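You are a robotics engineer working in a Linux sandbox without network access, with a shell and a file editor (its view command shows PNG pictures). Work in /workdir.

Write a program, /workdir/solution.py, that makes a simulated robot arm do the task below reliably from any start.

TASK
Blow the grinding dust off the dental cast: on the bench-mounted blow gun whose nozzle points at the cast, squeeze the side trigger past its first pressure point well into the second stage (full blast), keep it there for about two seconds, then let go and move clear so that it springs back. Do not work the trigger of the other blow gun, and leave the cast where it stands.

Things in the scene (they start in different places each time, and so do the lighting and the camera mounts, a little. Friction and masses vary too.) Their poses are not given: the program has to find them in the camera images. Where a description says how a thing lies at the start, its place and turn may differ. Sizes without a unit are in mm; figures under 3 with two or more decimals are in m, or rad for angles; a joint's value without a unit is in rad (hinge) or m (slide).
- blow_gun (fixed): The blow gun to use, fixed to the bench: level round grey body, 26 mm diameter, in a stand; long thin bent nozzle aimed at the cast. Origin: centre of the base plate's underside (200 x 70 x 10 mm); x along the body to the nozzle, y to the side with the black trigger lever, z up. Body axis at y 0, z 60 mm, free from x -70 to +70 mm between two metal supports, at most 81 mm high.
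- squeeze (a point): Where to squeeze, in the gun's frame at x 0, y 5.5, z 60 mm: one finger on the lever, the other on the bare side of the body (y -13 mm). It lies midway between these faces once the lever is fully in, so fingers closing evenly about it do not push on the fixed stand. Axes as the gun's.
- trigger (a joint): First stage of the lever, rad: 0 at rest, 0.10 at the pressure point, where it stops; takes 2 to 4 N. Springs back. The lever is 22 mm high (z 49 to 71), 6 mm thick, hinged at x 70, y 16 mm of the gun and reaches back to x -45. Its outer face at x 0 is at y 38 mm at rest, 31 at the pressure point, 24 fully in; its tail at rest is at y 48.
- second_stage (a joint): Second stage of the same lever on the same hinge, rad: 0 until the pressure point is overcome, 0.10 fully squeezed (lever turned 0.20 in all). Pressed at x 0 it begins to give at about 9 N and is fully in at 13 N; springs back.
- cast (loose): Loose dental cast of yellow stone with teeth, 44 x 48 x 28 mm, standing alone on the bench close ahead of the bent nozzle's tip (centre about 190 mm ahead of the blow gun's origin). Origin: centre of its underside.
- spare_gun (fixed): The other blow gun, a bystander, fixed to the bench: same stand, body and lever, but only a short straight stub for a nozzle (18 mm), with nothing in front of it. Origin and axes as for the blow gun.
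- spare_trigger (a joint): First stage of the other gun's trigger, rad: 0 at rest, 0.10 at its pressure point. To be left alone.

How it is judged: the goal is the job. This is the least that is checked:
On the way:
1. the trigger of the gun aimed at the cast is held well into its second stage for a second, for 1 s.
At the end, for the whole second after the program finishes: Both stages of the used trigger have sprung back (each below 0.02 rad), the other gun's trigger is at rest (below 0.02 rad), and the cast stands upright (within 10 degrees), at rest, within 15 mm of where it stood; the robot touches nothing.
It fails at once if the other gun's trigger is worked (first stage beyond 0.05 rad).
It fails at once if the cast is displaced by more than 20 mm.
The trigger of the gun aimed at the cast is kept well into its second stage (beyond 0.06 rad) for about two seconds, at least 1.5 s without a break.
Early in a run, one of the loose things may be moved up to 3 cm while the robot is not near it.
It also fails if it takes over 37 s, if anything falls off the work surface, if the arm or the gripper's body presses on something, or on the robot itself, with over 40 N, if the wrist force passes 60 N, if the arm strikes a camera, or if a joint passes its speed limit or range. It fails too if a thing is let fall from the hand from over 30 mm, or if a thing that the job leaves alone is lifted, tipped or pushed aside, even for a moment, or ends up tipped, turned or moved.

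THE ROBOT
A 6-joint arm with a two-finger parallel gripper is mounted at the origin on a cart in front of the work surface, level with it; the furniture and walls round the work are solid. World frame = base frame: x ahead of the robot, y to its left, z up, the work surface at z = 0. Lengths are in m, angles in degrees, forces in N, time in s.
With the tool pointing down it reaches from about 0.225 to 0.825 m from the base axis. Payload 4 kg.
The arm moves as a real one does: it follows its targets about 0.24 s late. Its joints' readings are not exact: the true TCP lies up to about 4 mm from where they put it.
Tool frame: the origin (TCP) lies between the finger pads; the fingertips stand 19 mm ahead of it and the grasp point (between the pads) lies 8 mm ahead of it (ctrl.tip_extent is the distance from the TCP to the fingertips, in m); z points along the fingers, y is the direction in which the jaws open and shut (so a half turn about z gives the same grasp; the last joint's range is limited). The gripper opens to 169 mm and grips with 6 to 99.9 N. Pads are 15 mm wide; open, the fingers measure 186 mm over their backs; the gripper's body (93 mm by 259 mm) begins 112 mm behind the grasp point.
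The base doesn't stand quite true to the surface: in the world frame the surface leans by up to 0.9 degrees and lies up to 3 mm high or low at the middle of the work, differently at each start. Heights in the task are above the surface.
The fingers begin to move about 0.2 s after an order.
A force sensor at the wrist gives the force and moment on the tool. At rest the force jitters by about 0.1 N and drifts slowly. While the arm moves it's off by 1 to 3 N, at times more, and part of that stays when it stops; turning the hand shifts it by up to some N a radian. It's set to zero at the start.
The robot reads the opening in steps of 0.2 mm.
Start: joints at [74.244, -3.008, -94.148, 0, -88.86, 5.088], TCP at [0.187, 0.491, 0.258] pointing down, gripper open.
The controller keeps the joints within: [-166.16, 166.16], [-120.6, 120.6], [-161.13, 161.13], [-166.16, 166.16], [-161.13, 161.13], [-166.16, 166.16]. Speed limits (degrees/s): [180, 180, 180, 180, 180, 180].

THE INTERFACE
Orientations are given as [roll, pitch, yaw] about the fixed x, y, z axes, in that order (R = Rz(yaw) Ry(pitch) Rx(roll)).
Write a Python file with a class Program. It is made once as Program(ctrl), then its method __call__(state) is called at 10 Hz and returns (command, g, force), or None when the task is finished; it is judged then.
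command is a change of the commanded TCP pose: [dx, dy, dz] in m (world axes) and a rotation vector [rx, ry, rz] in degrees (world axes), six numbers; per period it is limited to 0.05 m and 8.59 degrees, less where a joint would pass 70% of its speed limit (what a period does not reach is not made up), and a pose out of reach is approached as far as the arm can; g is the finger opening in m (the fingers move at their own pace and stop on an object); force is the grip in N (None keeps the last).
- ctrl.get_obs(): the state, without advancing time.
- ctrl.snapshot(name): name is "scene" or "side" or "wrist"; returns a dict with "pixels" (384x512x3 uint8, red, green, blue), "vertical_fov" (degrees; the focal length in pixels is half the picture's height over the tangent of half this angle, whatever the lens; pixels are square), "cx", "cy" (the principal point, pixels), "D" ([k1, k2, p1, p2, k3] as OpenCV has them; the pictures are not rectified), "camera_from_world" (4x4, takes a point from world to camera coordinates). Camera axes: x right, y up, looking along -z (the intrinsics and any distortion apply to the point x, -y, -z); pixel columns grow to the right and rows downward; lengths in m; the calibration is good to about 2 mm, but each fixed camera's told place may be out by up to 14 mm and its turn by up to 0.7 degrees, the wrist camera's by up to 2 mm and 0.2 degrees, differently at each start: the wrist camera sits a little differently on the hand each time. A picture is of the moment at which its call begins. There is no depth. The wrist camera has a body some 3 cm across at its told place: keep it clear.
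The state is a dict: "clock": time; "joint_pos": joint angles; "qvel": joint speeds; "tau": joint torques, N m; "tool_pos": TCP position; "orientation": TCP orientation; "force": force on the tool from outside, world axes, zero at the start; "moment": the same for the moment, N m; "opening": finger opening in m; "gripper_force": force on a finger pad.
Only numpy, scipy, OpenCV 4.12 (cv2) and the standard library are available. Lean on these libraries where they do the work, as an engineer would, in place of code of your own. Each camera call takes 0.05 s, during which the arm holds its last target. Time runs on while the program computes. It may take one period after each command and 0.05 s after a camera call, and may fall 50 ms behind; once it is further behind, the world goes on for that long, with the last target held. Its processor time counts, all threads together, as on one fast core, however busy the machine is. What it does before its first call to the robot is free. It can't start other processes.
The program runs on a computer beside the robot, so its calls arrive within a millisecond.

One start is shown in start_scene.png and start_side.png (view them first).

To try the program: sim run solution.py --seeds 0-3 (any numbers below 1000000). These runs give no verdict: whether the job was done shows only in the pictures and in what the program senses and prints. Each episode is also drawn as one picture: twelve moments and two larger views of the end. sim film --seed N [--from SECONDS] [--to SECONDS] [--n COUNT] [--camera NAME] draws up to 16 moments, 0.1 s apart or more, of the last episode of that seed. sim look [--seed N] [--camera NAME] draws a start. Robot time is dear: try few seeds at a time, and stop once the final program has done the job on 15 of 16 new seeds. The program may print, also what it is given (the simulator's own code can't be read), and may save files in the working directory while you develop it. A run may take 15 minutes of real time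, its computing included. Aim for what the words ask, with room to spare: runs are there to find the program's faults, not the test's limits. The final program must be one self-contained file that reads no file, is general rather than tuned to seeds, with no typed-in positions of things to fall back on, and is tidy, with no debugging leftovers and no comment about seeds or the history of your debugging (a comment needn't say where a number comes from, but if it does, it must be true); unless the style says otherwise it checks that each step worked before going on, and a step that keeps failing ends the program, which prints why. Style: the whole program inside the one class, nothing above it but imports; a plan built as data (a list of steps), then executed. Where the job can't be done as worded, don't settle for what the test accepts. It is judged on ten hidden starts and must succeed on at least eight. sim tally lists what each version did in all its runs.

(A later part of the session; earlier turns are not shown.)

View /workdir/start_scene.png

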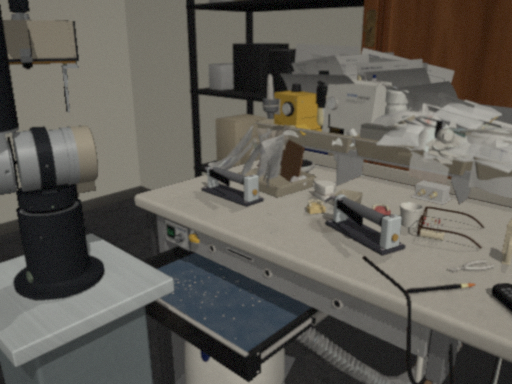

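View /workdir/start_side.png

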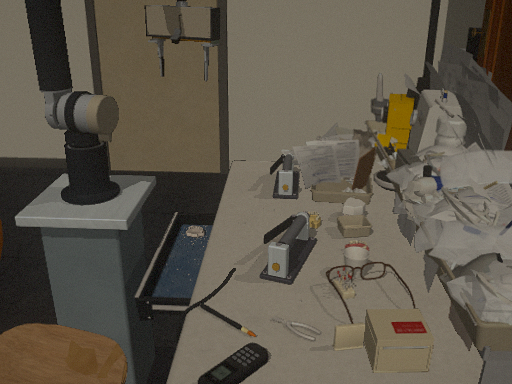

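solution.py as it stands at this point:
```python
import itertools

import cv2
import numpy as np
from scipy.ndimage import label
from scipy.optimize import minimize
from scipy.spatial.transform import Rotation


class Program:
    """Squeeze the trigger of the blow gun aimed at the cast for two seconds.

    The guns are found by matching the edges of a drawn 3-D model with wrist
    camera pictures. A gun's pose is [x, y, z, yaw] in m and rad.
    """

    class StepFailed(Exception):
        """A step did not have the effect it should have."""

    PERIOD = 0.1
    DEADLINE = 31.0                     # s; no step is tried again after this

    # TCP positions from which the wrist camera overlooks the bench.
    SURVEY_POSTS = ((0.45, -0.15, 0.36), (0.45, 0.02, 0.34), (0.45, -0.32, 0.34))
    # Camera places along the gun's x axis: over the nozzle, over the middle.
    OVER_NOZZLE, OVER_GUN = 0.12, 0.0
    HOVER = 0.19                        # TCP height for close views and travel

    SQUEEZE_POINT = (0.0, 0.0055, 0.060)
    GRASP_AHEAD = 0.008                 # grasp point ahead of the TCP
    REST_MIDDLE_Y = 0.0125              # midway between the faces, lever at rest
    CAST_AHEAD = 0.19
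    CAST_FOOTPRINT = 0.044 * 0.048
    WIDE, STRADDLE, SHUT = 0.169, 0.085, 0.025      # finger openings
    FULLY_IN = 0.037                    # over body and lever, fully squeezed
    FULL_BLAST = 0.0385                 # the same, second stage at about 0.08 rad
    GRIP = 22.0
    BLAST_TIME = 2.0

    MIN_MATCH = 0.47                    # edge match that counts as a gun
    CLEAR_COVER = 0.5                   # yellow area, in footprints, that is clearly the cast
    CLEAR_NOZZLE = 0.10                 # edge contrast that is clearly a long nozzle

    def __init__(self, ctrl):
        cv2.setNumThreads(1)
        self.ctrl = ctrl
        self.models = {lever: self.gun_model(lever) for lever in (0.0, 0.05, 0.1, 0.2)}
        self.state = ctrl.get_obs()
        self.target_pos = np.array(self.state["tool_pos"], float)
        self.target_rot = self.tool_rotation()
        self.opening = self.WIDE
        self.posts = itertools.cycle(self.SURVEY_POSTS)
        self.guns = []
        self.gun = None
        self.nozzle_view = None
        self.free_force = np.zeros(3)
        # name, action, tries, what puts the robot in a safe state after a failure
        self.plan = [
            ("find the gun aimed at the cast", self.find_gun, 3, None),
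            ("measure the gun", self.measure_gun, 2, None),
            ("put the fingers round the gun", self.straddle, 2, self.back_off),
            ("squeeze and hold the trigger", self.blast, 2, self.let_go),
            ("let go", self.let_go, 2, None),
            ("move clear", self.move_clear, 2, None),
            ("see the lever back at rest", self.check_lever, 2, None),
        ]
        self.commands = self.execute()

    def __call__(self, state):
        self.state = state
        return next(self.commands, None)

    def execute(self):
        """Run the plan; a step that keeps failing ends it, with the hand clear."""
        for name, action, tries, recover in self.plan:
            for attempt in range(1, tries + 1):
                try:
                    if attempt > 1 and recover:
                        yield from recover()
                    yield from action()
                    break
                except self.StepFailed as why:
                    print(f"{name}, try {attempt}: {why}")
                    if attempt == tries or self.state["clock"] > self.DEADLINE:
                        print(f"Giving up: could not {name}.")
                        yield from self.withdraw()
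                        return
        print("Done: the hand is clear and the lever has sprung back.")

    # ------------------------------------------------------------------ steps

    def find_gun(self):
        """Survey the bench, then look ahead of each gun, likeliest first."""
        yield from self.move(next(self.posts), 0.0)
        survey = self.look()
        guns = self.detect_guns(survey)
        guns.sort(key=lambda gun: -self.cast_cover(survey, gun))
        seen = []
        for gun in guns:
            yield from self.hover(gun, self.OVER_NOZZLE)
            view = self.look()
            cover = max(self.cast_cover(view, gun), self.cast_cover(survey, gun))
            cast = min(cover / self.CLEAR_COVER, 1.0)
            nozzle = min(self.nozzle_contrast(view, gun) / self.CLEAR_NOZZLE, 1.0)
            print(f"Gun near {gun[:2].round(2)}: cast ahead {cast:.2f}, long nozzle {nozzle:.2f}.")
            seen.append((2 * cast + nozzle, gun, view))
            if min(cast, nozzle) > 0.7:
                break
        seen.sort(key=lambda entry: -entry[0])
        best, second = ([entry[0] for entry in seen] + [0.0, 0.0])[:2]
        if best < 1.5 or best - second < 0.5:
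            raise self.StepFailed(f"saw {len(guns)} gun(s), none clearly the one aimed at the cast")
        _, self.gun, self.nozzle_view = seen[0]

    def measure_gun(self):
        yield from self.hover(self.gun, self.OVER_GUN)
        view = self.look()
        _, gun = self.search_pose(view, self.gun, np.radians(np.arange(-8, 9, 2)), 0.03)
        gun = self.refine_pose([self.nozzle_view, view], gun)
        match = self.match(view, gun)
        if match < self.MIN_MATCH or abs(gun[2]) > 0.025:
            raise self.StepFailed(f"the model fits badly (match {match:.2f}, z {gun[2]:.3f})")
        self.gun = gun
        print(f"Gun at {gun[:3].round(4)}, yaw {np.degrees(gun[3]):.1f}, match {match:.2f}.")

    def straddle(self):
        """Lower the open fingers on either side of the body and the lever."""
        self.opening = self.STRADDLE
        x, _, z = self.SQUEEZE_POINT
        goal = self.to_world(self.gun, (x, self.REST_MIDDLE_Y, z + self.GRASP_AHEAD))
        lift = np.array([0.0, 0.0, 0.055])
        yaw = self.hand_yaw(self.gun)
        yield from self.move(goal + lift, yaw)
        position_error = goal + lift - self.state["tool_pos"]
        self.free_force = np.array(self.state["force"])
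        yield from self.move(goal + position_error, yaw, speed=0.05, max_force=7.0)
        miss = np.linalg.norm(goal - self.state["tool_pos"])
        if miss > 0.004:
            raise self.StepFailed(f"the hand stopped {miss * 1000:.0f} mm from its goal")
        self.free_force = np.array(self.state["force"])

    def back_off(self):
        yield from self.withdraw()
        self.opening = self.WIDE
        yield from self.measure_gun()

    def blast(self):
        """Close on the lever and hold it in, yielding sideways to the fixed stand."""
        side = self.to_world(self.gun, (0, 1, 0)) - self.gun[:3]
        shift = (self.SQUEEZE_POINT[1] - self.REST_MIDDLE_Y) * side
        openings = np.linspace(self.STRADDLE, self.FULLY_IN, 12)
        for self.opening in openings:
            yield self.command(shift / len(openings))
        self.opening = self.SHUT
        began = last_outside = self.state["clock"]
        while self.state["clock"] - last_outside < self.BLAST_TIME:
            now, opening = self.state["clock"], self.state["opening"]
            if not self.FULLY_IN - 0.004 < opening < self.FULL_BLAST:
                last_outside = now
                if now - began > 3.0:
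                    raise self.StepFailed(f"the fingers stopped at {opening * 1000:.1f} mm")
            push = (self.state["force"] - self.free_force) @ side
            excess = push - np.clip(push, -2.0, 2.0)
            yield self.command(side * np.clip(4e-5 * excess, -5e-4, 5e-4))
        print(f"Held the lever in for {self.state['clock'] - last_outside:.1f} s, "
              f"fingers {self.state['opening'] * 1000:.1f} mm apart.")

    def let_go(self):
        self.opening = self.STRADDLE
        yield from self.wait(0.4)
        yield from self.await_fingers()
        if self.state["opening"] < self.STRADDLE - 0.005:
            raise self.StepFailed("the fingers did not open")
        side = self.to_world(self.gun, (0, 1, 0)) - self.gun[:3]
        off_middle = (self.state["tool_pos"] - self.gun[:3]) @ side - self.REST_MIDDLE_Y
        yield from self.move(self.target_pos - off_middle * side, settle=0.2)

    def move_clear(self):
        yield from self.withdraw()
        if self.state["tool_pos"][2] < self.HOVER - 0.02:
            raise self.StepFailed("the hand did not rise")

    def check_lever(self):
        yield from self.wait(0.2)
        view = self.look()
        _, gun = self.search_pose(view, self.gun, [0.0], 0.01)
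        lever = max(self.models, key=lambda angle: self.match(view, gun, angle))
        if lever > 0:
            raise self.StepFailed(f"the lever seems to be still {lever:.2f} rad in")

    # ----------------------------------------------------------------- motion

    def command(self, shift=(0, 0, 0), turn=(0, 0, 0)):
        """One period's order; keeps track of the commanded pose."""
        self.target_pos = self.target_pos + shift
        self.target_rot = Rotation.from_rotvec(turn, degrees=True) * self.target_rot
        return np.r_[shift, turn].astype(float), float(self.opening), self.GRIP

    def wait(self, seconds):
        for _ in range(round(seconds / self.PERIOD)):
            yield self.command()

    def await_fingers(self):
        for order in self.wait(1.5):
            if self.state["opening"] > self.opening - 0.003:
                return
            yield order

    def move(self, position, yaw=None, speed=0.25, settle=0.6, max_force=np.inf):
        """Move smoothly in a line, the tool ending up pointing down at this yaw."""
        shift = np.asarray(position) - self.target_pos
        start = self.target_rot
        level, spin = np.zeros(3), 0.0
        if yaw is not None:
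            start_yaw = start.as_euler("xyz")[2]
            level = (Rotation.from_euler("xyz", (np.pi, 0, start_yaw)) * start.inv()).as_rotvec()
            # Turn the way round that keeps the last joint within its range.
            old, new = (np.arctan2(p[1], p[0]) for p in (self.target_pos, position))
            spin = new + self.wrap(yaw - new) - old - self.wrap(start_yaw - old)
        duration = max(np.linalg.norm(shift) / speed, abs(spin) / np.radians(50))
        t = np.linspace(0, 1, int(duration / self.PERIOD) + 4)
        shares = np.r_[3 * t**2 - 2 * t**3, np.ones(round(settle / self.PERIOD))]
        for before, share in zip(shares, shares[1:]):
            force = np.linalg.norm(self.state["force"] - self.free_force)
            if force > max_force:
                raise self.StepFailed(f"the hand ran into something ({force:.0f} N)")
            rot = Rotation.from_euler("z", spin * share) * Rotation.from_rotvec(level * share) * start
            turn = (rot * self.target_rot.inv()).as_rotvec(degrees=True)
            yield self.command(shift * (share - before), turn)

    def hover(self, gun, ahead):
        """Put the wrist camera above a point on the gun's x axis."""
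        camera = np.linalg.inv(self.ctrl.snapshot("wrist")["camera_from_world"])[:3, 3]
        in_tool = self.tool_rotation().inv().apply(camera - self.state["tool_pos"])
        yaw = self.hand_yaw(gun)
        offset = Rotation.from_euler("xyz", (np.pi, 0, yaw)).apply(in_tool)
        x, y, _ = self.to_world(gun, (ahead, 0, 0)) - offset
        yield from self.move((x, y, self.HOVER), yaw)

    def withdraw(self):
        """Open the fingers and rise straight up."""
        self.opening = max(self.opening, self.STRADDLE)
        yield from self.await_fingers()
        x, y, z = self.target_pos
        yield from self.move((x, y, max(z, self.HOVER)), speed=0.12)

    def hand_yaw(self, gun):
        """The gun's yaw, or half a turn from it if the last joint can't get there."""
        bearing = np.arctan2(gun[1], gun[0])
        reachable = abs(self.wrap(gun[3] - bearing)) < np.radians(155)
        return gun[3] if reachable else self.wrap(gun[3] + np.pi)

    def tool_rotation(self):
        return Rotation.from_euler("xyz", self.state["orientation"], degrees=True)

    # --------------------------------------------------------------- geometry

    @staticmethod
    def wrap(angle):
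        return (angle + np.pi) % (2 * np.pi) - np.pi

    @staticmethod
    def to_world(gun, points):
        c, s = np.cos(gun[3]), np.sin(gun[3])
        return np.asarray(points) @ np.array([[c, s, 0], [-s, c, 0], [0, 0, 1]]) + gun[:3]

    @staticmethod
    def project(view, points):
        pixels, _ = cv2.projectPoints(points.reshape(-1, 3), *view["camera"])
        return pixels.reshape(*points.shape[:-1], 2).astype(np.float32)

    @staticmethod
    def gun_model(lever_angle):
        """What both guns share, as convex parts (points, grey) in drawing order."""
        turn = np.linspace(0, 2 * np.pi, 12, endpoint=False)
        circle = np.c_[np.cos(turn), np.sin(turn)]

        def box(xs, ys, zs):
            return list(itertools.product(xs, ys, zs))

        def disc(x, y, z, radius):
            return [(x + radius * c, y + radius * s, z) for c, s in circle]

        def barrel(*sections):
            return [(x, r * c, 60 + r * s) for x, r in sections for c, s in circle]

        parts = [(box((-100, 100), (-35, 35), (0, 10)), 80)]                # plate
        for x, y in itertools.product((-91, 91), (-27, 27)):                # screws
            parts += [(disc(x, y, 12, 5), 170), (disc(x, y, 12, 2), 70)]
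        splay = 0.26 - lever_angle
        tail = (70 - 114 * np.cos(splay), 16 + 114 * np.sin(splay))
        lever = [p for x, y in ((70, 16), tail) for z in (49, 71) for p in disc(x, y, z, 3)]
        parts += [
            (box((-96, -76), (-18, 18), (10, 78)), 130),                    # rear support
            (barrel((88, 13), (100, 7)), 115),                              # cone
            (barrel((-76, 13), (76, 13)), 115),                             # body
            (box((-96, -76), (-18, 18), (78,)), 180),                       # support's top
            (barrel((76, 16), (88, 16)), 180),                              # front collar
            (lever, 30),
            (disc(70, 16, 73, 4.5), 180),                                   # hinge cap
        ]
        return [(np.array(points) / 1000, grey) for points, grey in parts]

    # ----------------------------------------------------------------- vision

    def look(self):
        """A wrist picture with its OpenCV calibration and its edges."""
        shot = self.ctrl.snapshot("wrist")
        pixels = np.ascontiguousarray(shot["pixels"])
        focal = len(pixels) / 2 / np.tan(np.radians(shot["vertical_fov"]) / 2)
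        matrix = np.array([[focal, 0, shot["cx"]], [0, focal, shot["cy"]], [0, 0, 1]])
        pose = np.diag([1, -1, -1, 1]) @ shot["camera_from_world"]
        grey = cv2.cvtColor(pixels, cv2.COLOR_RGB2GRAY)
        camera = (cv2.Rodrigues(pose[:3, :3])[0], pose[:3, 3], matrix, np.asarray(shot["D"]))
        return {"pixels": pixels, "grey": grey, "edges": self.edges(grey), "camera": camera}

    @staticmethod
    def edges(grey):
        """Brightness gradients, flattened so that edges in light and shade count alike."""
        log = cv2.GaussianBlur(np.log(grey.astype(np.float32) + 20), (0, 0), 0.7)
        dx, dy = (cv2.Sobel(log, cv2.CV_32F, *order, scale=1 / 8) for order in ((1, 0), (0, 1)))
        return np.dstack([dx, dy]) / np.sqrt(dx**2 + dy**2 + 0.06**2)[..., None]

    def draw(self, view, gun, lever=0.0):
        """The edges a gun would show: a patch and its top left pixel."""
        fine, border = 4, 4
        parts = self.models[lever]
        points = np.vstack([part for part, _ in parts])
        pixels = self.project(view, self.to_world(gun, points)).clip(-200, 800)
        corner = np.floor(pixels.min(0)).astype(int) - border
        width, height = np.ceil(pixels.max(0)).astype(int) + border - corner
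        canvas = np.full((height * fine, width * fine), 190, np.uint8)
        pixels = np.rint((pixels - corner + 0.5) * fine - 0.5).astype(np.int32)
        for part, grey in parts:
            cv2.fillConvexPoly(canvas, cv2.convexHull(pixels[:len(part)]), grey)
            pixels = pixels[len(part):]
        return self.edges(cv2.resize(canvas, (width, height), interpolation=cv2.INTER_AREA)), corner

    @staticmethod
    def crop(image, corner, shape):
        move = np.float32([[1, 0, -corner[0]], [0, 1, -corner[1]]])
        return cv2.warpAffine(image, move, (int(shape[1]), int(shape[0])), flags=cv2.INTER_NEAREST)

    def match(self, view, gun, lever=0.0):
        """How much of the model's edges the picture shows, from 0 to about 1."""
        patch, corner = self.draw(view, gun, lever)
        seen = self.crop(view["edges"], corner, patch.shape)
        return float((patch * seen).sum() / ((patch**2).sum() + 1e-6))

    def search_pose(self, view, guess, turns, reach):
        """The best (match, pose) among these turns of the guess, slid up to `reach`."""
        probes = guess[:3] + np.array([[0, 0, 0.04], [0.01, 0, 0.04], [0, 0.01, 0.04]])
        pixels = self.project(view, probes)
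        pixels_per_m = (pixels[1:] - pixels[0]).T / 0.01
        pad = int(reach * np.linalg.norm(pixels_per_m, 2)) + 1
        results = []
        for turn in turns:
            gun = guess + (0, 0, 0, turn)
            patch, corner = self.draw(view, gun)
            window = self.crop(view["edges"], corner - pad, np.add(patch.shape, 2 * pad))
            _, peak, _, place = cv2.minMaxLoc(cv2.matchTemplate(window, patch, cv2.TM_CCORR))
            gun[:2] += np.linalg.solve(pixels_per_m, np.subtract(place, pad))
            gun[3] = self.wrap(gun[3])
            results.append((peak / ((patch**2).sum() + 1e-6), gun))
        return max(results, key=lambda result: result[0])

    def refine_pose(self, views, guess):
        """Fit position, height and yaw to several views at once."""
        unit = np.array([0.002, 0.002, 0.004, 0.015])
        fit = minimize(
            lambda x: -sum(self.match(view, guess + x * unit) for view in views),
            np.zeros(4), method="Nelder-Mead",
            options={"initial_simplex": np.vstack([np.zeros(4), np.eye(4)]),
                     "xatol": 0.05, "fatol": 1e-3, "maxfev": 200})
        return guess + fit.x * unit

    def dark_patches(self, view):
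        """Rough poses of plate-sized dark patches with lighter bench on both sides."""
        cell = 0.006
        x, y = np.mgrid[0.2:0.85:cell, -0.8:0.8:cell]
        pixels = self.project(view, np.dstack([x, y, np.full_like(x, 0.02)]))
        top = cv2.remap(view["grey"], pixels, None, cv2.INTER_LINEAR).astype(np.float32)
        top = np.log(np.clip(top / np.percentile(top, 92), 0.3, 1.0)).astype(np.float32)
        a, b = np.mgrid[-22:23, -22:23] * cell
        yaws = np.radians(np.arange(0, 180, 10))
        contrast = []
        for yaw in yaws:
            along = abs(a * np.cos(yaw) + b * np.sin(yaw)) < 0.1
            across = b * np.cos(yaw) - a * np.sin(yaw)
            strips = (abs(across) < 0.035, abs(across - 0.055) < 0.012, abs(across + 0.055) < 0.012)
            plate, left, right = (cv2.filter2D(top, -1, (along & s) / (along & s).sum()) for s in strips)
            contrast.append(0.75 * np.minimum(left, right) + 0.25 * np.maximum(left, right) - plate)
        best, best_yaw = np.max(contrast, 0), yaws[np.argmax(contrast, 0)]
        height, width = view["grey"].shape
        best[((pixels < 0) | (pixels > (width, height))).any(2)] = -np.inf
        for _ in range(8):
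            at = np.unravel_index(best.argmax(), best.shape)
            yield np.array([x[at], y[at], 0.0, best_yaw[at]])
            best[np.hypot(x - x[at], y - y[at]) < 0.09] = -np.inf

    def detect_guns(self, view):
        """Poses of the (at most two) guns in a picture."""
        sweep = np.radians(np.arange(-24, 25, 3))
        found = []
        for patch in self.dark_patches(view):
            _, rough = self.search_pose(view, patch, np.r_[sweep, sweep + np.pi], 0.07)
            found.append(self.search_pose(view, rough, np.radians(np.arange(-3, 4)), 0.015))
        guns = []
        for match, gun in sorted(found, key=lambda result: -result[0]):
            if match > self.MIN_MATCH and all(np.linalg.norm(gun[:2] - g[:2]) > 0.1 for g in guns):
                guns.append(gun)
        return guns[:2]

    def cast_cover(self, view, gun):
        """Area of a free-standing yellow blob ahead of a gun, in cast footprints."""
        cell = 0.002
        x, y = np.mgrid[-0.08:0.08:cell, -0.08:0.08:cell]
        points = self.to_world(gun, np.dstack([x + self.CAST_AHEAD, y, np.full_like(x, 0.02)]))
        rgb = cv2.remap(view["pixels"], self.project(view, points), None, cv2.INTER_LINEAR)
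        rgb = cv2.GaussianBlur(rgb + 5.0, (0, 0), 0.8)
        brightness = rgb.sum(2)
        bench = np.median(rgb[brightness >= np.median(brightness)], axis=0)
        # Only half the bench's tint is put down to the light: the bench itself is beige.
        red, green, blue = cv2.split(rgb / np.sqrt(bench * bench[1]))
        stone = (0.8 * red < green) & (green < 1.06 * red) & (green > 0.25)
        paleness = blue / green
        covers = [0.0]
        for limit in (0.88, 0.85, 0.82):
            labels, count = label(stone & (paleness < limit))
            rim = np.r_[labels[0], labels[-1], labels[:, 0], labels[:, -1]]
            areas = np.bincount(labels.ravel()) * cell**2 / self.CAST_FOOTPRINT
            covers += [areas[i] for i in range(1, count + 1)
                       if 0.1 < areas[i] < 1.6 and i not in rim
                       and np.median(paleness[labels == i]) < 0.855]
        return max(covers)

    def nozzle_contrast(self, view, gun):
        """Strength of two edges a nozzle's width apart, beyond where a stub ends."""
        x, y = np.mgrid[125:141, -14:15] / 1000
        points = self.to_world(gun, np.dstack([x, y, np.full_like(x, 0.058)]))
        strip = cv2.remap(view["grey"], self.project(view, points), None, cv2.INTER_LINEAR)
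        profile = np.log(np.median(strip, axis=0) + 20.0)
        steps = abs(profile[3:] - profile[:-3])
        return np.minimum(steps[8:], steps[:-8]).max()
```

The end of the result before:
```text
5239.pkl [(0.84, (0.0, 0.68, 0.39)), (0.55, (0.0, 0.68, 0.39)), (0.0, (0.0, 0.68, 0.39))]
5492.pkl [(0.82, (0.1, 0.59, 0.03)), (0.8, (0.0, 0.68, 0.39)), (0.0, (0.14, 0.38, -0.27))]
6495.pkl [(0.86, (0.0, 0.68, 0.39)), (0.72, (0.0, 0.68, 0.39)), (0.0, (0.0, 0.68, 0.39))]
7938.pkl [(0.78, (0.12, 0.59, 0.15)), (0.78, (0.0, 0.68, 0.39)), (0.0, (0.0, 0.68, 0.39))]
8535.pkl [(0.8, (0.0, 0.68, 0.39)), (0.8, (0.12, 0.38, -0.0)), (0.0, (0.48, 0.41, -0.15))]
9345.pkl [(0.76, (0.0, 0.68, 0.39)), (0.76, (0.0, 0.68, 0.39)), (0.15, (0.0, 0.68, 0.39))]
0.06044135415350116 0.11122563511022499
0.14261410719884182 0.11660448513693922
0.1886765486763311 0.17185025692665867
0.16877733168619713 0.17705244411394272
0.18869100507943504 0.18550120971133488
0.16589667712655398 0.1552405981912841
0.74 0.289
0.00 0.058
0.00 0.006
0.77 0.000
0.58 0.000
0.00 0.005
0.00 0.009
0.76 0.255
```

```bash
cd /workdir; sed -n 1,195p solution.py; sim run solution.py --seeds 100-105
```

```text
import itertools

import cv2
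import numpy as np
from scipy.ndimage import label
from scipy.optimize import minimize
from scipy.spatial.transform import Rotation


class Program:
    """Squeeze the trigger of the blow gun aimed at the cast for two seconds.

    The guns are found by matching the edges of a drawn 3-D model with wrist
    camera pictures. A gun's pose is [x, y, z, yaw] in m and rad.
    """

    class StepFailed(Exception):
        """A step did not have the effect it should have."""

    PERIOD = 0.1
    DEADLINE = 31.0                     # s; no step is tried again after this

    # TCP positions from which the wrist camera overlooks the bench.
    SURVEY_POSTS = ((0.45, -0.15, 0.36), (0.45, 0.02, 0.34), (0.45, -0.32, 0.34))
    # Camera places along the gun's x axis: over the nozzle, over the middle.
    OVER_NOZZLE, OVER_GUN = 0.12, 0.0
    HOVER = 0.19                        # TCP height for close views and travel

    SQUEEZE_POINT = (0.0, 0.0055, 0.060)
    GRASP_AHEAD = 0.008                 # grasp point ahead of the TCP
    REST_MIDDLE_Y = 0.0125              # midway between the faces, lever at rest
    CAST_AHEAD = 0.19
    CAST_FOOTPRINT = 0.044 * 0.048
    WIDE, STRADDLE, SHUT = 0.169, 0.085, 0.025      # finger openings
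    FULLY_IN = 0.037                    # over body and lever, fully squeezed
    FULL_BLAST = 0.0385                 # the same, second stage at about 0.08 rad
    GRIP = 22.0
    BLAST_TIME = 2.0

    MIN_MATCH = 0.47                    # edge match that counts as a gun
    CLEAR_COVER = 0.5                   # yellow area, in footprints, that is clearly the cast
    CLEAR_NOZZLE = 0.10                 # edge contrast that is clearly a long nozzle

    def __init__(self, ctrl):
        cv2.setNumThreads(1)
        self.ctrl = ctrl
        self.models = {lever: self.gun_model(lever) for lever in (0.0, 0.05, 0.1, 0.2)}
        self.state = ctrl.get_obs()
        self.target_pos = np.array(self.state["tool_pos"], float)
        self.target_rot = self.tool_rotation()
        self.opening = self.WIDE
        self.posts = itertools.cycle(self.SURVEY_POSTS)
        self.guns = []
        self.gun = None
        self.nozzle_view = None
        self.free_force = np.zeros(3)
        # name, action, tries, what puts the robot in a safe state after a failure
        self.plan = [
            ("find the gun aimed at the cast", self.find_gun, 3, None),
            ("measure the gun", self.measure_gun, 2, None),
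            ("put the fingers round the gun", self.straddle, 2, self.back_off),
            ("squeeze and hold the trigger", self.blast, 2, self.let_go),
            ("let go", self.let_go, 2, None),
            ("move clear", self.move_clear, 2, None),
            ("see the lever back at rest", self.check_lever, 2, None),
        ]
        self.commands = self.execute()

    def __call__(self, state):
        self.state = state
        return next(self.commands, None)

    def execute(self):
        """Run the plan; a step that keeps failing ends it, with the hand clear."""
        for name, action, tries, recover in self.plan:
            for attempt in range(1, tries + 1):
                try:
                    if attempt > 1 and recover:
                        yield from recover()
                    yield from action()
                    break
                except self.StepFailed as why:
                    print(f"{name}, try {attempt}: {why}")
                    if attempt == tries or self.state["clock"] > self.DEADLINE:
                        print(f"Giving up: could not {name}.")
                        yield from self.withdraw()
                        return
        print("Done: the hand is clear and the lever has sprung back.")

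    # ------------------------------------------------------------------ steps

    def find_gun(self):
        """Survey the bench, then look ahead of each gun, likeliest first."""
        yield from self.move(next(self.posts), 0.0)
        survey = self.look()
        guns = self.detect_guns(survey)
        guns.sort(key=lambda gun: -self.cast_cover(survey, gun))
        seen = []
        for gun in guns:
            yield from self.hover(gun, self.OVER_NOZZLE)
            view = self.look()
            cover = max(self.cast_cover(view, gun), self.cast_cover(survey, gun))
            cast = min(cover / self.CLEAR_COVER, 1.0)
            nozzle = min(self.nozzle_contrast(view, gun) / self.CLEAR_NOZZLE, 1.0)
            print(f"Gun near {gun[:2].round(2)}: cast ahead {cast:.2f}, long nozzle {nozzle:.2f}.")
            seen.append((2 * cast + nozzle, gun, view))
            if min(cast, nozzle) > 0.7:
                break
        seen.sort(key=lambda entry: -entry[0])
        best, second = ([entry[0] for entry in seen] + [0.0, 0.0])[:2]
        if best < 1.5 or best - second < 0.5:
            raise self.StepFailed(f"saw {len(guns)} gun(s), none clearly the one aimed at the cast")
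        _, self.gun, self.nozzle_view = seen[0]

    def measure_gun(self):
        yield from self.hover(self.gun, self.OVER_GUN)
        view = self.look()
        _, gun = self.search_pose(view, self.gun, np.radians(np.arange(-8, 9, 2)), 0.03)
        gun = self.refine_pose([self.nozzle_view, view], gun)
        match = self.match(view, gun)
        if match < self.MIN_MATCH or abs(gun[2]) > 0.025:
            raise self.StepFailed(f"the model fits badly (match {match:.2f}, z {gun[2]:.3f})")
        self.gun = gun
        print(f"Gun at {gun[:3].round(4)}, yaw {np.degrees(gun[3]):.1f}, match {match:.2f}.")

    def straddle(self):
        """Lower the open fingers on either side of the body and the lever."""
        self.opening = self.STRADDLE
        x, _, z = self.SQUEEZE_POINT
        goal = self.to_world(self.gun, (x, self.REST_MIDDLE_Y, z + self.GRASP_AHEAD))
        lift = np.array([0.0, 0.0, 0.055])
        yaw = self.hand_yaw(self.gun)
        yield from self.move(goal + lift, yaw)
        position_error = goal + lift - self.state["tool_pos"]
        self.free_force = np.array(self.state["force"])
        yield from self.move(goal + position_error, yaw, speed=0.05, max_force=7.0)
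        miss = np.linalg.norm(goal - self.state["tool_pos"])
        if miss > 0.004:
            raise self.StepFailed(f"the hand stopped {miss * 1000:.0f} mm from its goal")
        self.free_force = np.array(self.state["force"])

    def back_off(self):
        yield from self.withdraw()
        self.opening = self.WIDE
        yield from self.measure_gun()

    def blast(self):
        """Close on the lever and hold it in, yielding sideways to the fixed stand."""
        side = self.to_world(self.gun, (0, 1, 0)) - self.gun[:3]
        shift = (self.SQUEEZE_POINT[1] - self.REST_MIDDLE_Y) * side
        openings = np.linspace(self.STRADDLE, self.FULLY_IN, 12)
        for self.opening in openings:
            yield self.command(shift / len(openings))
        self.opening = self.SHUT
        began = last_outside = self.state["clock"]
        while self.state["clock"] - last_outside < self.BLAST_TIME:
            now, opening = self.state["clock"], self.state["opening"]
            if not self.FULLY_IN - 0.004 < opening < self.FULL_BLAST:
                last_outside = now
                if now - began > 3.0:
                    raise self.StepFailed(f"the fingers stopped at {opening * 1000:.1f} mm")
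            push = (self.state["force"] - self.free_force) @ side
            excess = push - np.clip(push, -2.0, 2.0)
            yield self.command(side * np.clip(4e-5 * excess, -5e-4, 5e-4))
        print(f"Held the lever in for {self.state['clock'] - last_outside:.1f} s, "
              f"fingers {self.state['opening'] * 1000:.1f} mm apart.")

    def let_go(self):
        self.opening = self.STRADDLE
        yield from self.wait(0.4)
        yield from self.await_fingers()
        if self.state["opening"] < self.STRADDLE - 0.005:
            raise self.StepFailed("the fingers did not open")
        side = self.to_world(self.gun, (0, 1, 0)) - self.gun[:3]
        off_middle = (self.state["tool_pos"] - self.gun[:3]) @ side - self.REST_MIDDLE_Y
        yield from self.move(self.target_pos - off_middle * side, settle=0.2)

    def move_clear(self):
        yield from self.withdraw()
        if self.state["tool_pos"][2] < self.HOVER - 0.02:
            raise self.StepFailed("the hand did not rise")

    def check_lever(self):
        yield from self.wait(0.2)
        view = self.look()
        _, gun = self.search_pose(view, self.gun, [0.0], 0.01)
        lever = max(self.models, key=lambda angle: self.match(view, gun, angle))
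        if lever > 0:
            raise self.StepFailed(f"the lever seems to be still {lever:.2f} rad in")

    # ----------------------------------------------------------------- motion

    def command(self, shift=(0, 0, 0), turn=(0, 0, 0)):
        """One period's order; keeps track of the commanded pose."""
        self.target_pos = self.target_pos + shift
seed 100: ran (19.42 s, 0.72 s of it while the program computed)
  peaks (forces smoothed over 0.04 s; joint_speed as a share of its limit): {'wrist_N': 13.79, 'joint_speed': 0.29}
  printed:
    Gun near [0.45 0.07]: cast ahead 1.00, long nozzle 1.00.
    Gun at [ 0.4419  0.0695 -0.0027], yaw 79.4, match 0.63.
    Held the lever in for 2.0 s, fingers 35.8 mm apart.
    Done: the hand is clear and the lever has sprung back.
seed 101: ran (20.52 s, 1.02 s of it while the program computed)
  peaks (forces smoothed over 0.04 s; joint_speed as a share of its limit): {'wrist_N': 11.13, 'joint_speed': 0.36}
  printed:
    Gun near [ 0.54 -0.16]: cast ahead 1.00, long nozzle 1.00.
    Gun at [ 0.5468 -0.1636 -0.0042], yaw 116.5, match 0.67.
    Held the lever in for 2.0 s, fingers 35.6 mm apart.
    Done: the hand is clear and the lever has sprung back.
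seed 102: ran (19.37 s, 0.77 s of it while the program computed)
  peaks (forces smoothed over 0.04 s; joint_speed as a share of its limit): {'wrist_N': 13.25, 'joint_speed': 0.29}
  printed:
    Gun near [0.51 0.1 ]: cast ahead 1.00, long nozzle 1.00.
    Gun at [ 0.504   0.104  -0.0052], yaw 72.1, match 0.77.
    Held the lever in for 2.0 s, fingers 35.6 mm apart.
    Done: the hand is clear and the lever has sprung back.
seed 103: ran (19.64 s, 0.74 s of it while the program computed)
  peaks (forces smoothed over 0.04 s; joint_speed as a share of its limit): {'wrist_N': 10.59, 'joint_speed': 0.4}
  printed:
    Gun near [ 0.49 -0.33]: cast ahead 1.00, long nozzle 1.00.
    Gun at [ 0.4951 -0.3318 -0.0081], yaw 85.8, match 0.54.
    Held the lever in for 2.0 s, fingers 35.6 mm apart.
    Done: the hand is clear and the lever has sprung back.
seed 104: ran (19.46 s, 0.76 s of it while the program computed)
  peaks (forces smoothed over 0.04 s; joint_speed as a share of its limit): {'wrist_N': 13.0, 'joint_speed': 0.29}
  printed:
    Gun near [0.5  0.03]: cast ahead 1.00, long nozzle 1.00.
    Gun at [ 0.4962  0.0339 -0.0047], yaw 78.5, match 0.67.
    Held the lever in for 2.0 s, fingers 35.6 mm apart.
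    Done: the hand is clear and the lever has sprung back.
seed 105: ran (19.54 s, 0.74 s of it while the program computed)
  peaks (forces smoothed over 0.04 s; joint_speed as a share of its limit): {'wrist_N': 11.92, 'joint_speed': 0.29}
  printed:
    Gun near [0.52 0.08]: cast ahead 1.00, long nozzle 1.00.
    Gun at [ 0.5203  0.0772 -0.0027], yaw 85.1, match 0.62.
    Held the lever in for 2.0 s, fingers 35.6 mm apart.
    Done: the hand is clear and the lever has sprung back.
seed 100 drawn, picture: /workdir/pics/film_19_100.png
seed 101 drawn, picture: /workdir/pics/film_19_101.png
seed 102 drawn, picture: /workdir/pics/film_19_102.png
seed 103 drawn, picture: /workdir/pics/film_19_103.png
seed 104 drawn, picture: /workdir/pics/film_19_104.png
seed 105 drawn, picture: /workdir/pics/film_19_105.png
6 run
```

```bash
cd /workdir; sed -i '/self.guns = \[\]/d; s/MIN_MATCH = 0.47/MIN_MATCH = 0.42/' solution.py
python3 - <<'E'
s=open('solution.py').read()
s=s.replace('''        for self.opening in openings:
''','''        for opening in openings:
            self.opening = opening
''')
open('solution.py','w').write(s)
E
sim film --seed 103 --from 8.3 --to 14 --n 4 --camera wrist
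sed 's/np.radians(155)/np.radians(110)/; s/min(cast, nozzle) > 0.7/False/' solution.py > dev.py; sim run dev.py --seeds 101; ls pics/part*
```

View /workdir/pics/part_2_103.png

```text
picture: /workdir/pics/part_2_103.png
seed 101: ran (26.86 s, 1.06 s of it while the program computed)
  peaks (forces smoothed over 0.04 s; joint_speed as a share of its limit): {'wrist_N': 8.87, 'joint_speed': 0.44}
  printed:
    Gun near [ 0.54 -0.16]: cast ahead 1.00, long nozzle 1.00.
    Gun near [0.47 0.15]: cast ahead 0.00, long nozzle 0.06.
    Gun at [ 0.5431 -0.1631 -0.0058], yaw 116.9, match 0.69.
    Held the lever in for 2.0 s, fingers 35.8 mm apart.
    Done: the hand is clear and the lever has sprung back.
seed 101 drawn, picture: /workdir/pics/film_20_101.png
1 run
pics/part_0_2.png
pics/part_1_1.png
pics/part_2_103.png
```

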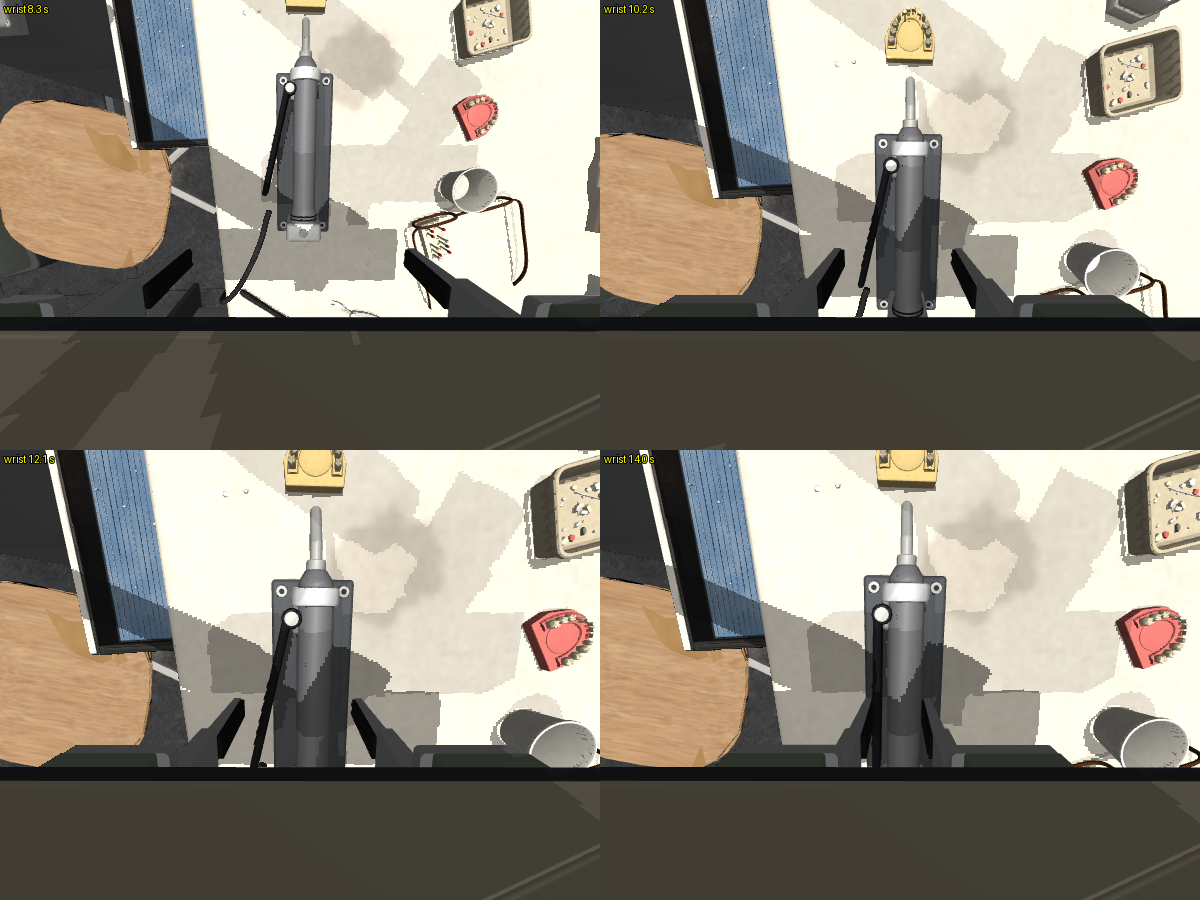

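```bash
cd /workdir; sim run solution.py --seeds 200-207 | grep -v -e drawn -e printed: | sed 's/peaks.*limit)://'
```

```text
seed 200: ran (19.65 s, 0.85 s of it while the program computed)
   {'wrist_N': 13.95, 'joint_speed': 0.29}
    Gun near [0.52 0.01]: cast ahead 1.00, long nozzle 1.00.
    Gun at [ 0.5135  0.006  -0.0029], yaw 84.3, match 0.65.
    Held the lever in for 2.0 s, fingers 35.8 mm apart.
    Done: the hand is clear and the lever has sprung back.
seed 201: ran (19.84 s, 0.74 s of it while the program computed)
   {'wrist_N': 13.46, 'joint_speed': 0.29}
    Gun near [0.47 0.04]: cast ahead 1.00, long nozzle 1.00.
    Gun at [ 0.4628  0.0367 -0.0061], yaw 99.2, match 0.65.
    Held the lever in for 2.0 s, fingers 35.6 mm apart.
    Done: the hand is clear and the lever has sprung back.
seed 202: ran (20.21 s, 1.01 s of it while the program computed)
   {'wrist_N': 12.54, 'joint_speed': 0.29}
    Gun near [0.52 0.09]: cast ahead 1.00, long nozzle 1.00.
    Gun at [ 0.5125  0.0903 -0.0085], yaw 96.4, match 0.71.
    Held the lever in for 2.0 s, fingers 35.8 mm apart.
    Done: the hand is clear and the lever has sprung back.
seed 203: ran (19.67 s, 0.88 s of it while the program computed)
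   {'wrist_N': 17.07, 'joint_speed': 0.29}
    Gun near [0.55 0.08]: cast ahead 1.00, long nozzle 1.00.
    Gun at [ 0.5436  0.0812 -0.0062], yaw 80.5, match 0.66.
    Held the lever in for 2.0 s, fingers 35.8 mm apart.
    Done: the hand is clear and the lever has sprung back.
seed 204: ran (19.6 s, 0.6 s of it while the program computed)
   {'wrist_N': 12.6, 'joint_speed': 0.29}
    Gun near [0.51 0.07]: cast ahead 1.00, long nozzle 1.00.
    Gun at [ 0.5106  0.0701 -0.003 ], yaw 91.3, match 0.83.
    Held the lever in for 2.0 s, fingers 35.8 mm apart.
    Done: the hand is clear and the lever has sprung back.
seed 205: ran (19.78 s, 0.78 s of it while the program computed)
   {'wrist_N': 13.61, 'joint_speed': 0.29}
    Gun near [0.47 0.06]: cast ahead 1.00, long nozzle 0.85.
    Gun at [ 0.4667  0.0563 -0.0047], yaw 93.8, match 0.75.
    Held the lever in for 2.0 s, fingers 35.6 mm apart.
    Done: the hand is clear and the lever has sprung back.
seed 206: ran (19.57 s, 0.88 s of it while the program computed)
   {'wrist_N': 14.19, 'joint_speed': 0.29}
    Gun near [ 0.53 -0.04]: cast ahead 1.00, long nozzle 0.98.
    Gun at [ 0.529  -0.0396 -0.0043], yaw 77.4, match 0.63.
    Held the lever in for 2.0 s, fingers 35.6 mm apart.
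    Done: the hand is clear and the lever has sprung back.
seed 207: ran (19.51 s, 0.71 s of it while the program computed)
   {'wrist_N': 10.78, 'joint_speed': 0.29}
    Gun near [0.53 0.01]: cast ahead 1.00, long nozzle 1.00.
    Gun at [ 0.5262  0.0104 -0.0009], yaw 81.7, match 0.63.
    Held the lever in for 2.0 s, fingers 35.8 mm apart.
    Done: the hand is clear and the lever has sprung back.
8 run
```

```bash
cd /workdir; sim run solution.py --seeds 208-215 | grep -v -e drawn -e printed: | sed 's/peaks.*limit)://'
python3 - <<'E'
import cv2,numpy as np,glob,subprocess
o=[]
for s in range(200,216):
    p=subprocess.run(f'sim film --seed {s} --from 14.4 --to 19.3 --n 2 --camera wrist',shell=True,capture_output=True,text=True).stdout.split()[-1]
    im=cv2.imread(p);h,w=im.shape[:2];w//=2
    o.append(cv2.resize(np.hstack([im[:int(h*.72),k*w+int(w*.33):k*w+int(w*.67)] for k in(0,1)]),(408,324)))
    cv2.putText(o[-1],str(s),(2,16),0,.6,(0,0,255),2)
cv2.imwrite('m1.png',np.vstack([np.hstack(o[i:i+4]) for i in range(0,16,4)]))
E
sim tally solution.py
```

View /workdir/m1.png

```text
seed 208: ran (23.68 s, 2.33 s of it while the program computed)
   {'wrist_N': 1.28, 'joint_speed': 0.47}
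    Gun near [ 0.48 -0.26]: cast ahead 0.00, long nozzle 0.05.
    find the gun aimed at the cast, try 1: saw 1 gun(s), none clearly the one aimed at the cast
    Gun near [ 0.48 -0.26]: cast ahead 0.00, long nozzle 0.05.
    find the gun aimed at the cast, try 2: saw 1 gun(s), none clearly the one aimed at the cast
    Gun near [ 0.48 -0.26]: cast ahead 0.00, long nozzle 0.05.
    find the gun aimed at the cast, try 3: saw 1 gun(s), none clearly the one aimed at the cast
    Giving up: could not find the gun aimed at the cast.
seed 209: ran (19.3 s, 0.6 s of it while the program computed)
   {'wrist_N': 10.24, 'joint_speed': 0.42}
    Gun near [ 0.46 -0.36]: cast ahead 1.00, long nozzle 1.00.
    Gun at [ 0.4638 -0.3629 -0.0006], yaw 76.6, match 0.74.
    Held the lever in for 2.0 s, fingers 35.6 mm apart.
    Done: the hand is clear and the lever has sprung back.
seed 210: ran (19.76 s, 0.76 s of it while the program computed)
   {'wrist_N': 11.39, 'joint_speed': 0.44}
    Gun near [ 0.45 -0.4 ]: cast ahead 1.00, long nozzle 1.00.
    Gun at [ 0.4587 -0.3956 -0.0029], yaw 95.8, match 0.73.
    Held the lever in for 2.0 s, fingers 35.6 mm apart.
    Done: the hand is clear and the lever has sprung back.
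seed 211: ran (19.83 s, 0.83 s of it while the program computed)
   {'wrist_N': 12.43, 'joint_speed': 0.3}
    Gun near [ 0.5  -0.04]: cast ahead 1.00, long nozzle 1.00.
    Gun at [ 0.4987 -0.0391 -0.0047], yaw 93.6, match 0.70.
    Held the lever in for 2.0 s, fingers 35.6 mm apart.
    Done: the hand is clear and the lever has sprung back.
seed 212: ran (19.77 s, 0.78 s of it while the program computed)
   {'wrist_N': 9.22, 'joint_speed': 0.39}
    Gun near [ 0.44 -0.24]: cast ahead 1.00, long nozzle 1.00.
    Gun at [ 0.4471 -0.2451  0.0014], yaw 97.5, match 0.68.
    Held the lever in for 2.0 s, fingers 35.8 mm apart.
    Done: the hand is clear and the lever has sprung back.
seed 213: ran (20.02 s, 0.92 s of it while the program computed)
   {'wrist_N': 11.01, 'joint_speed': 0.36}
    Gun near [ 0.48 -0.17]: cast ahead 1.00, long nozzle 0.95.
    Gun at [ 0.481  -0.1712 -0.0027], yaw 97.6, match 0.63.
    Held the lever in for 2.0 s, fingers 35.6 mm apart.
    Done: the hand is clear and the lever has sprung back.
seed 214: ran (19.55 s, 0.85 s of it while the program computed)
   {'wrist_N': 13.23, 'joint_speed': 0.29}
    Gun near [ 0.53 -0.05]: cast ahead 1.00, long nozzle 1.00.
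    Gun at [ 0.5307 -0.0463 -0.0044], yaw 78.7, match 0.70.
    Held the lever in for 2.0 s, fingers 35.6 mm apart.
    Done: the hand is clear and the lever has sprung back.
seed 215: ran (19.92 s, 0.82 s of it while the program computed)
   {'wrist_N': 11.65, 'joint_speed': 0.29}
    Gun near [0.55 0.07]: cast ahead 1.00, long nozzle 1.00.
    Gun at [ 0.5457  0.0656 -0.0076], yaw 94.8, match 0.72.
    Held the lever in for 2.0 s, fingers 35.8 mm apart.
    Done: the hand is clear and the lever has sprung back.
8 run
version 1, probe.py: 1 runs, on seeds 1; peak wrist force 0 N, highest fall 0 mm, largest shift of a thing to be left alone 0 mm
version 2, probe.py: 2 runs, on seeds 1-2; peak wrist force 1 N, highest fall 0 mm, largest shift of a thing to be left alone 0 mm
version 3, probe.py: 4 runs, on seeds 0-3; peak wrist force 3 N, highest fall 0 mm, largest shift of a thing to be left alone 0 mm
version 4, dev.py: 2 runs, on seeds 1-2; peak wrist force 14 N, highest fall 0 mm, largest shift of a thing to be left alone 0 mm
version 5, dev.py: 4 runs, on seeds 4-7; peak wrist force 15 N, highest fall 0 mm, largest shift of a thing to be left alone 0 mm
version 6, solution.py: 6 runs, on seeds 100-105; peak wrist force 14 N, highest fall 0 mm, largest shift of a thing to be left alone 0 mm
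version 7, dev.py: 1 runs, on seeds 101; peak wrist force 9 N, highest fall 0 mm, largest shift of a thing to be left alone 0 mm
version 8, solution.py as it stands: 16 runs, on seeds 200-215; peak wrist force 17 N, highest fall 0 mm, largest shift of a thing to be left alone 0 mm
```

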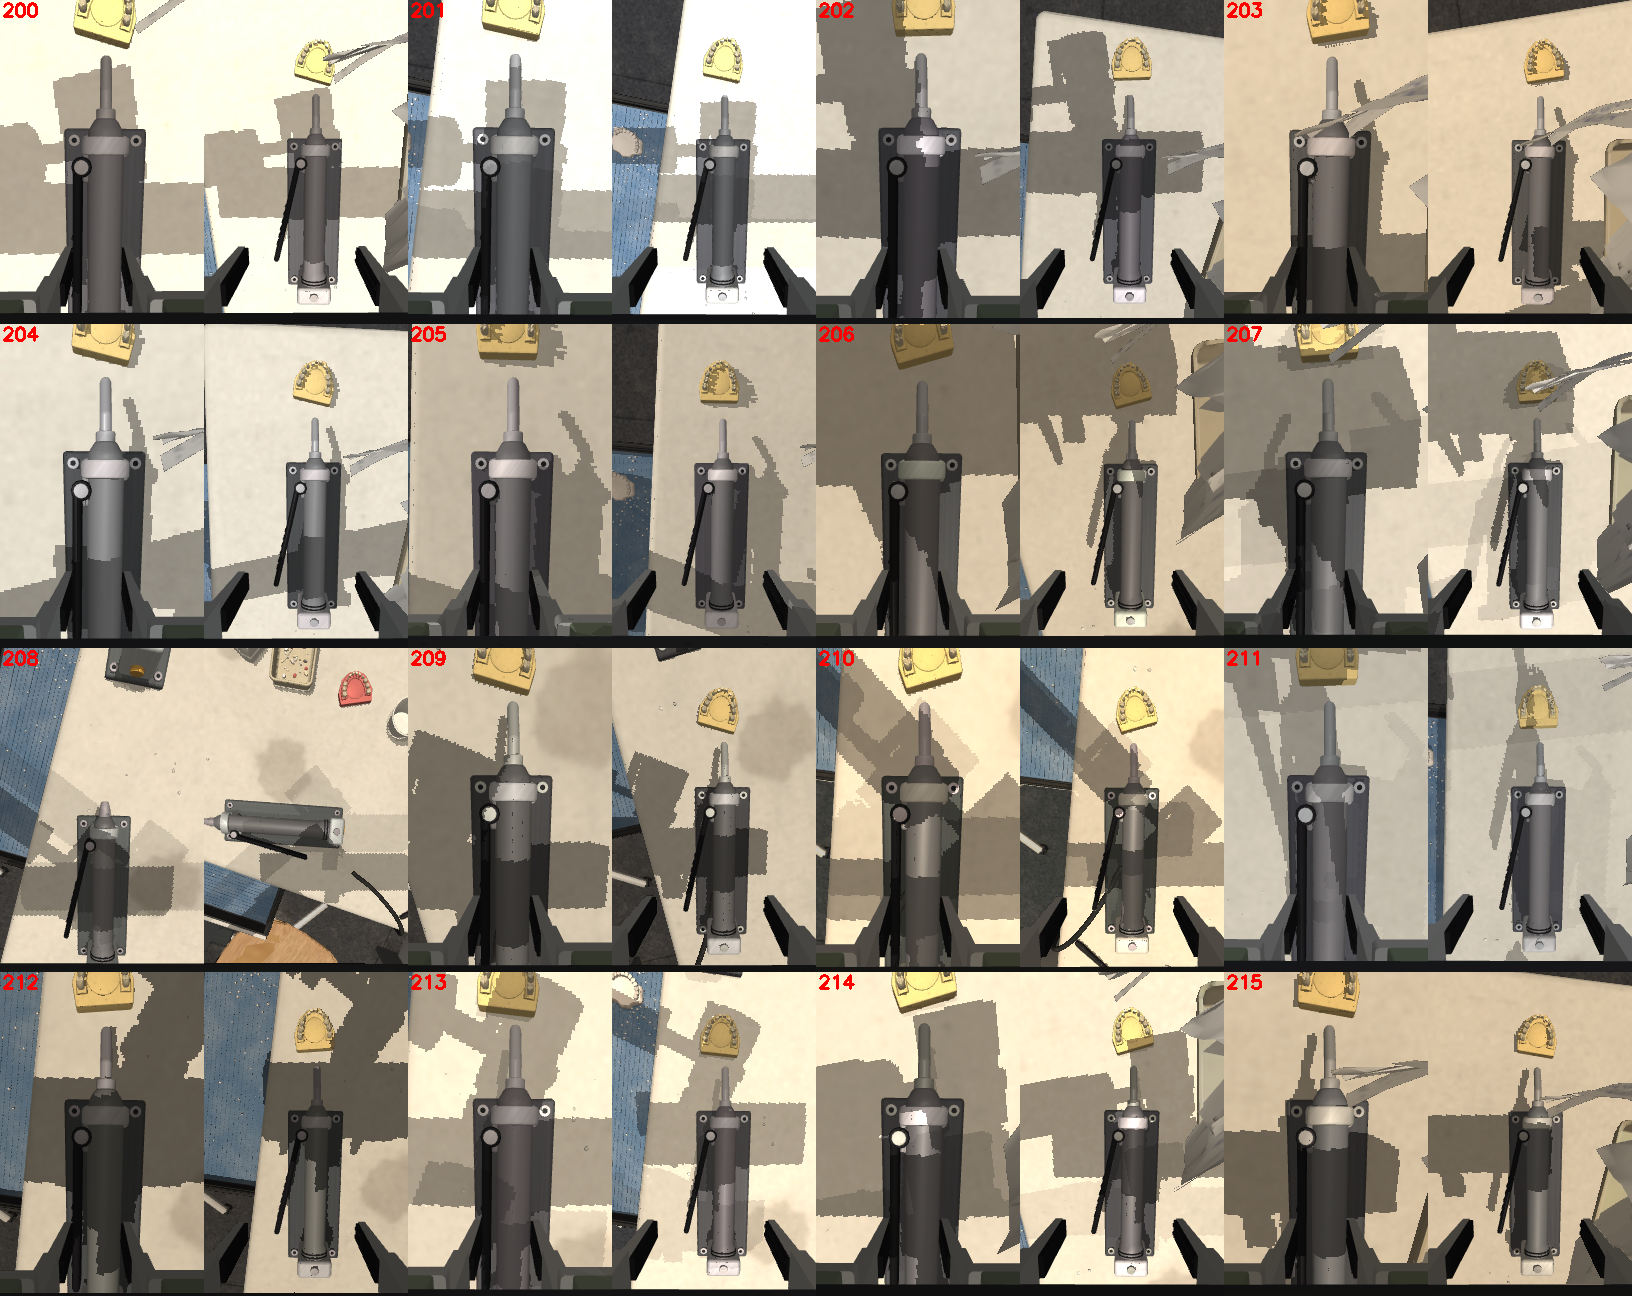

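```bash
cd /workdir; p=$(sim film --seed 208 --from 4.0 --to 11.3 --n 2 --camera wrist | awk '{print $NF}'); cp $p m1.png
```

View /workdir/m1.png

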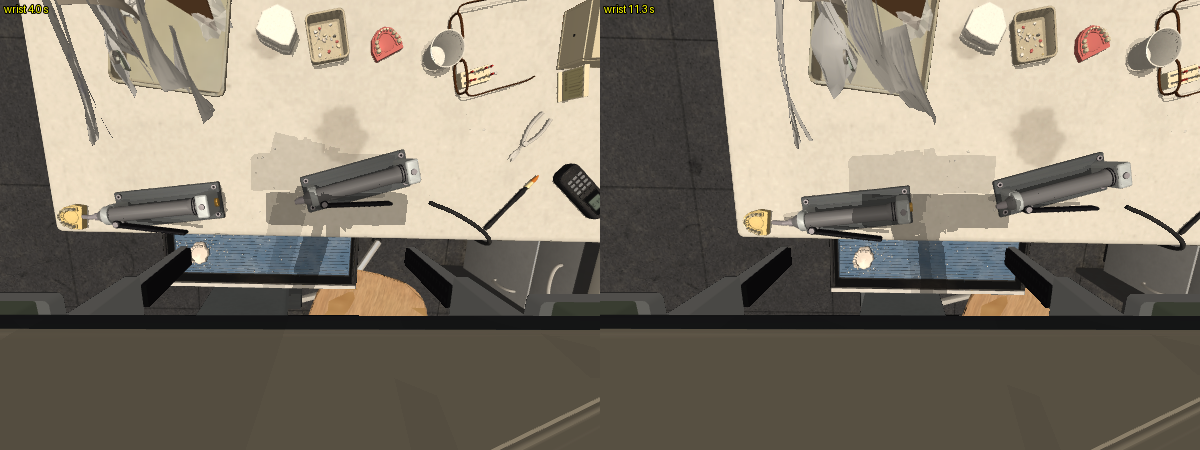

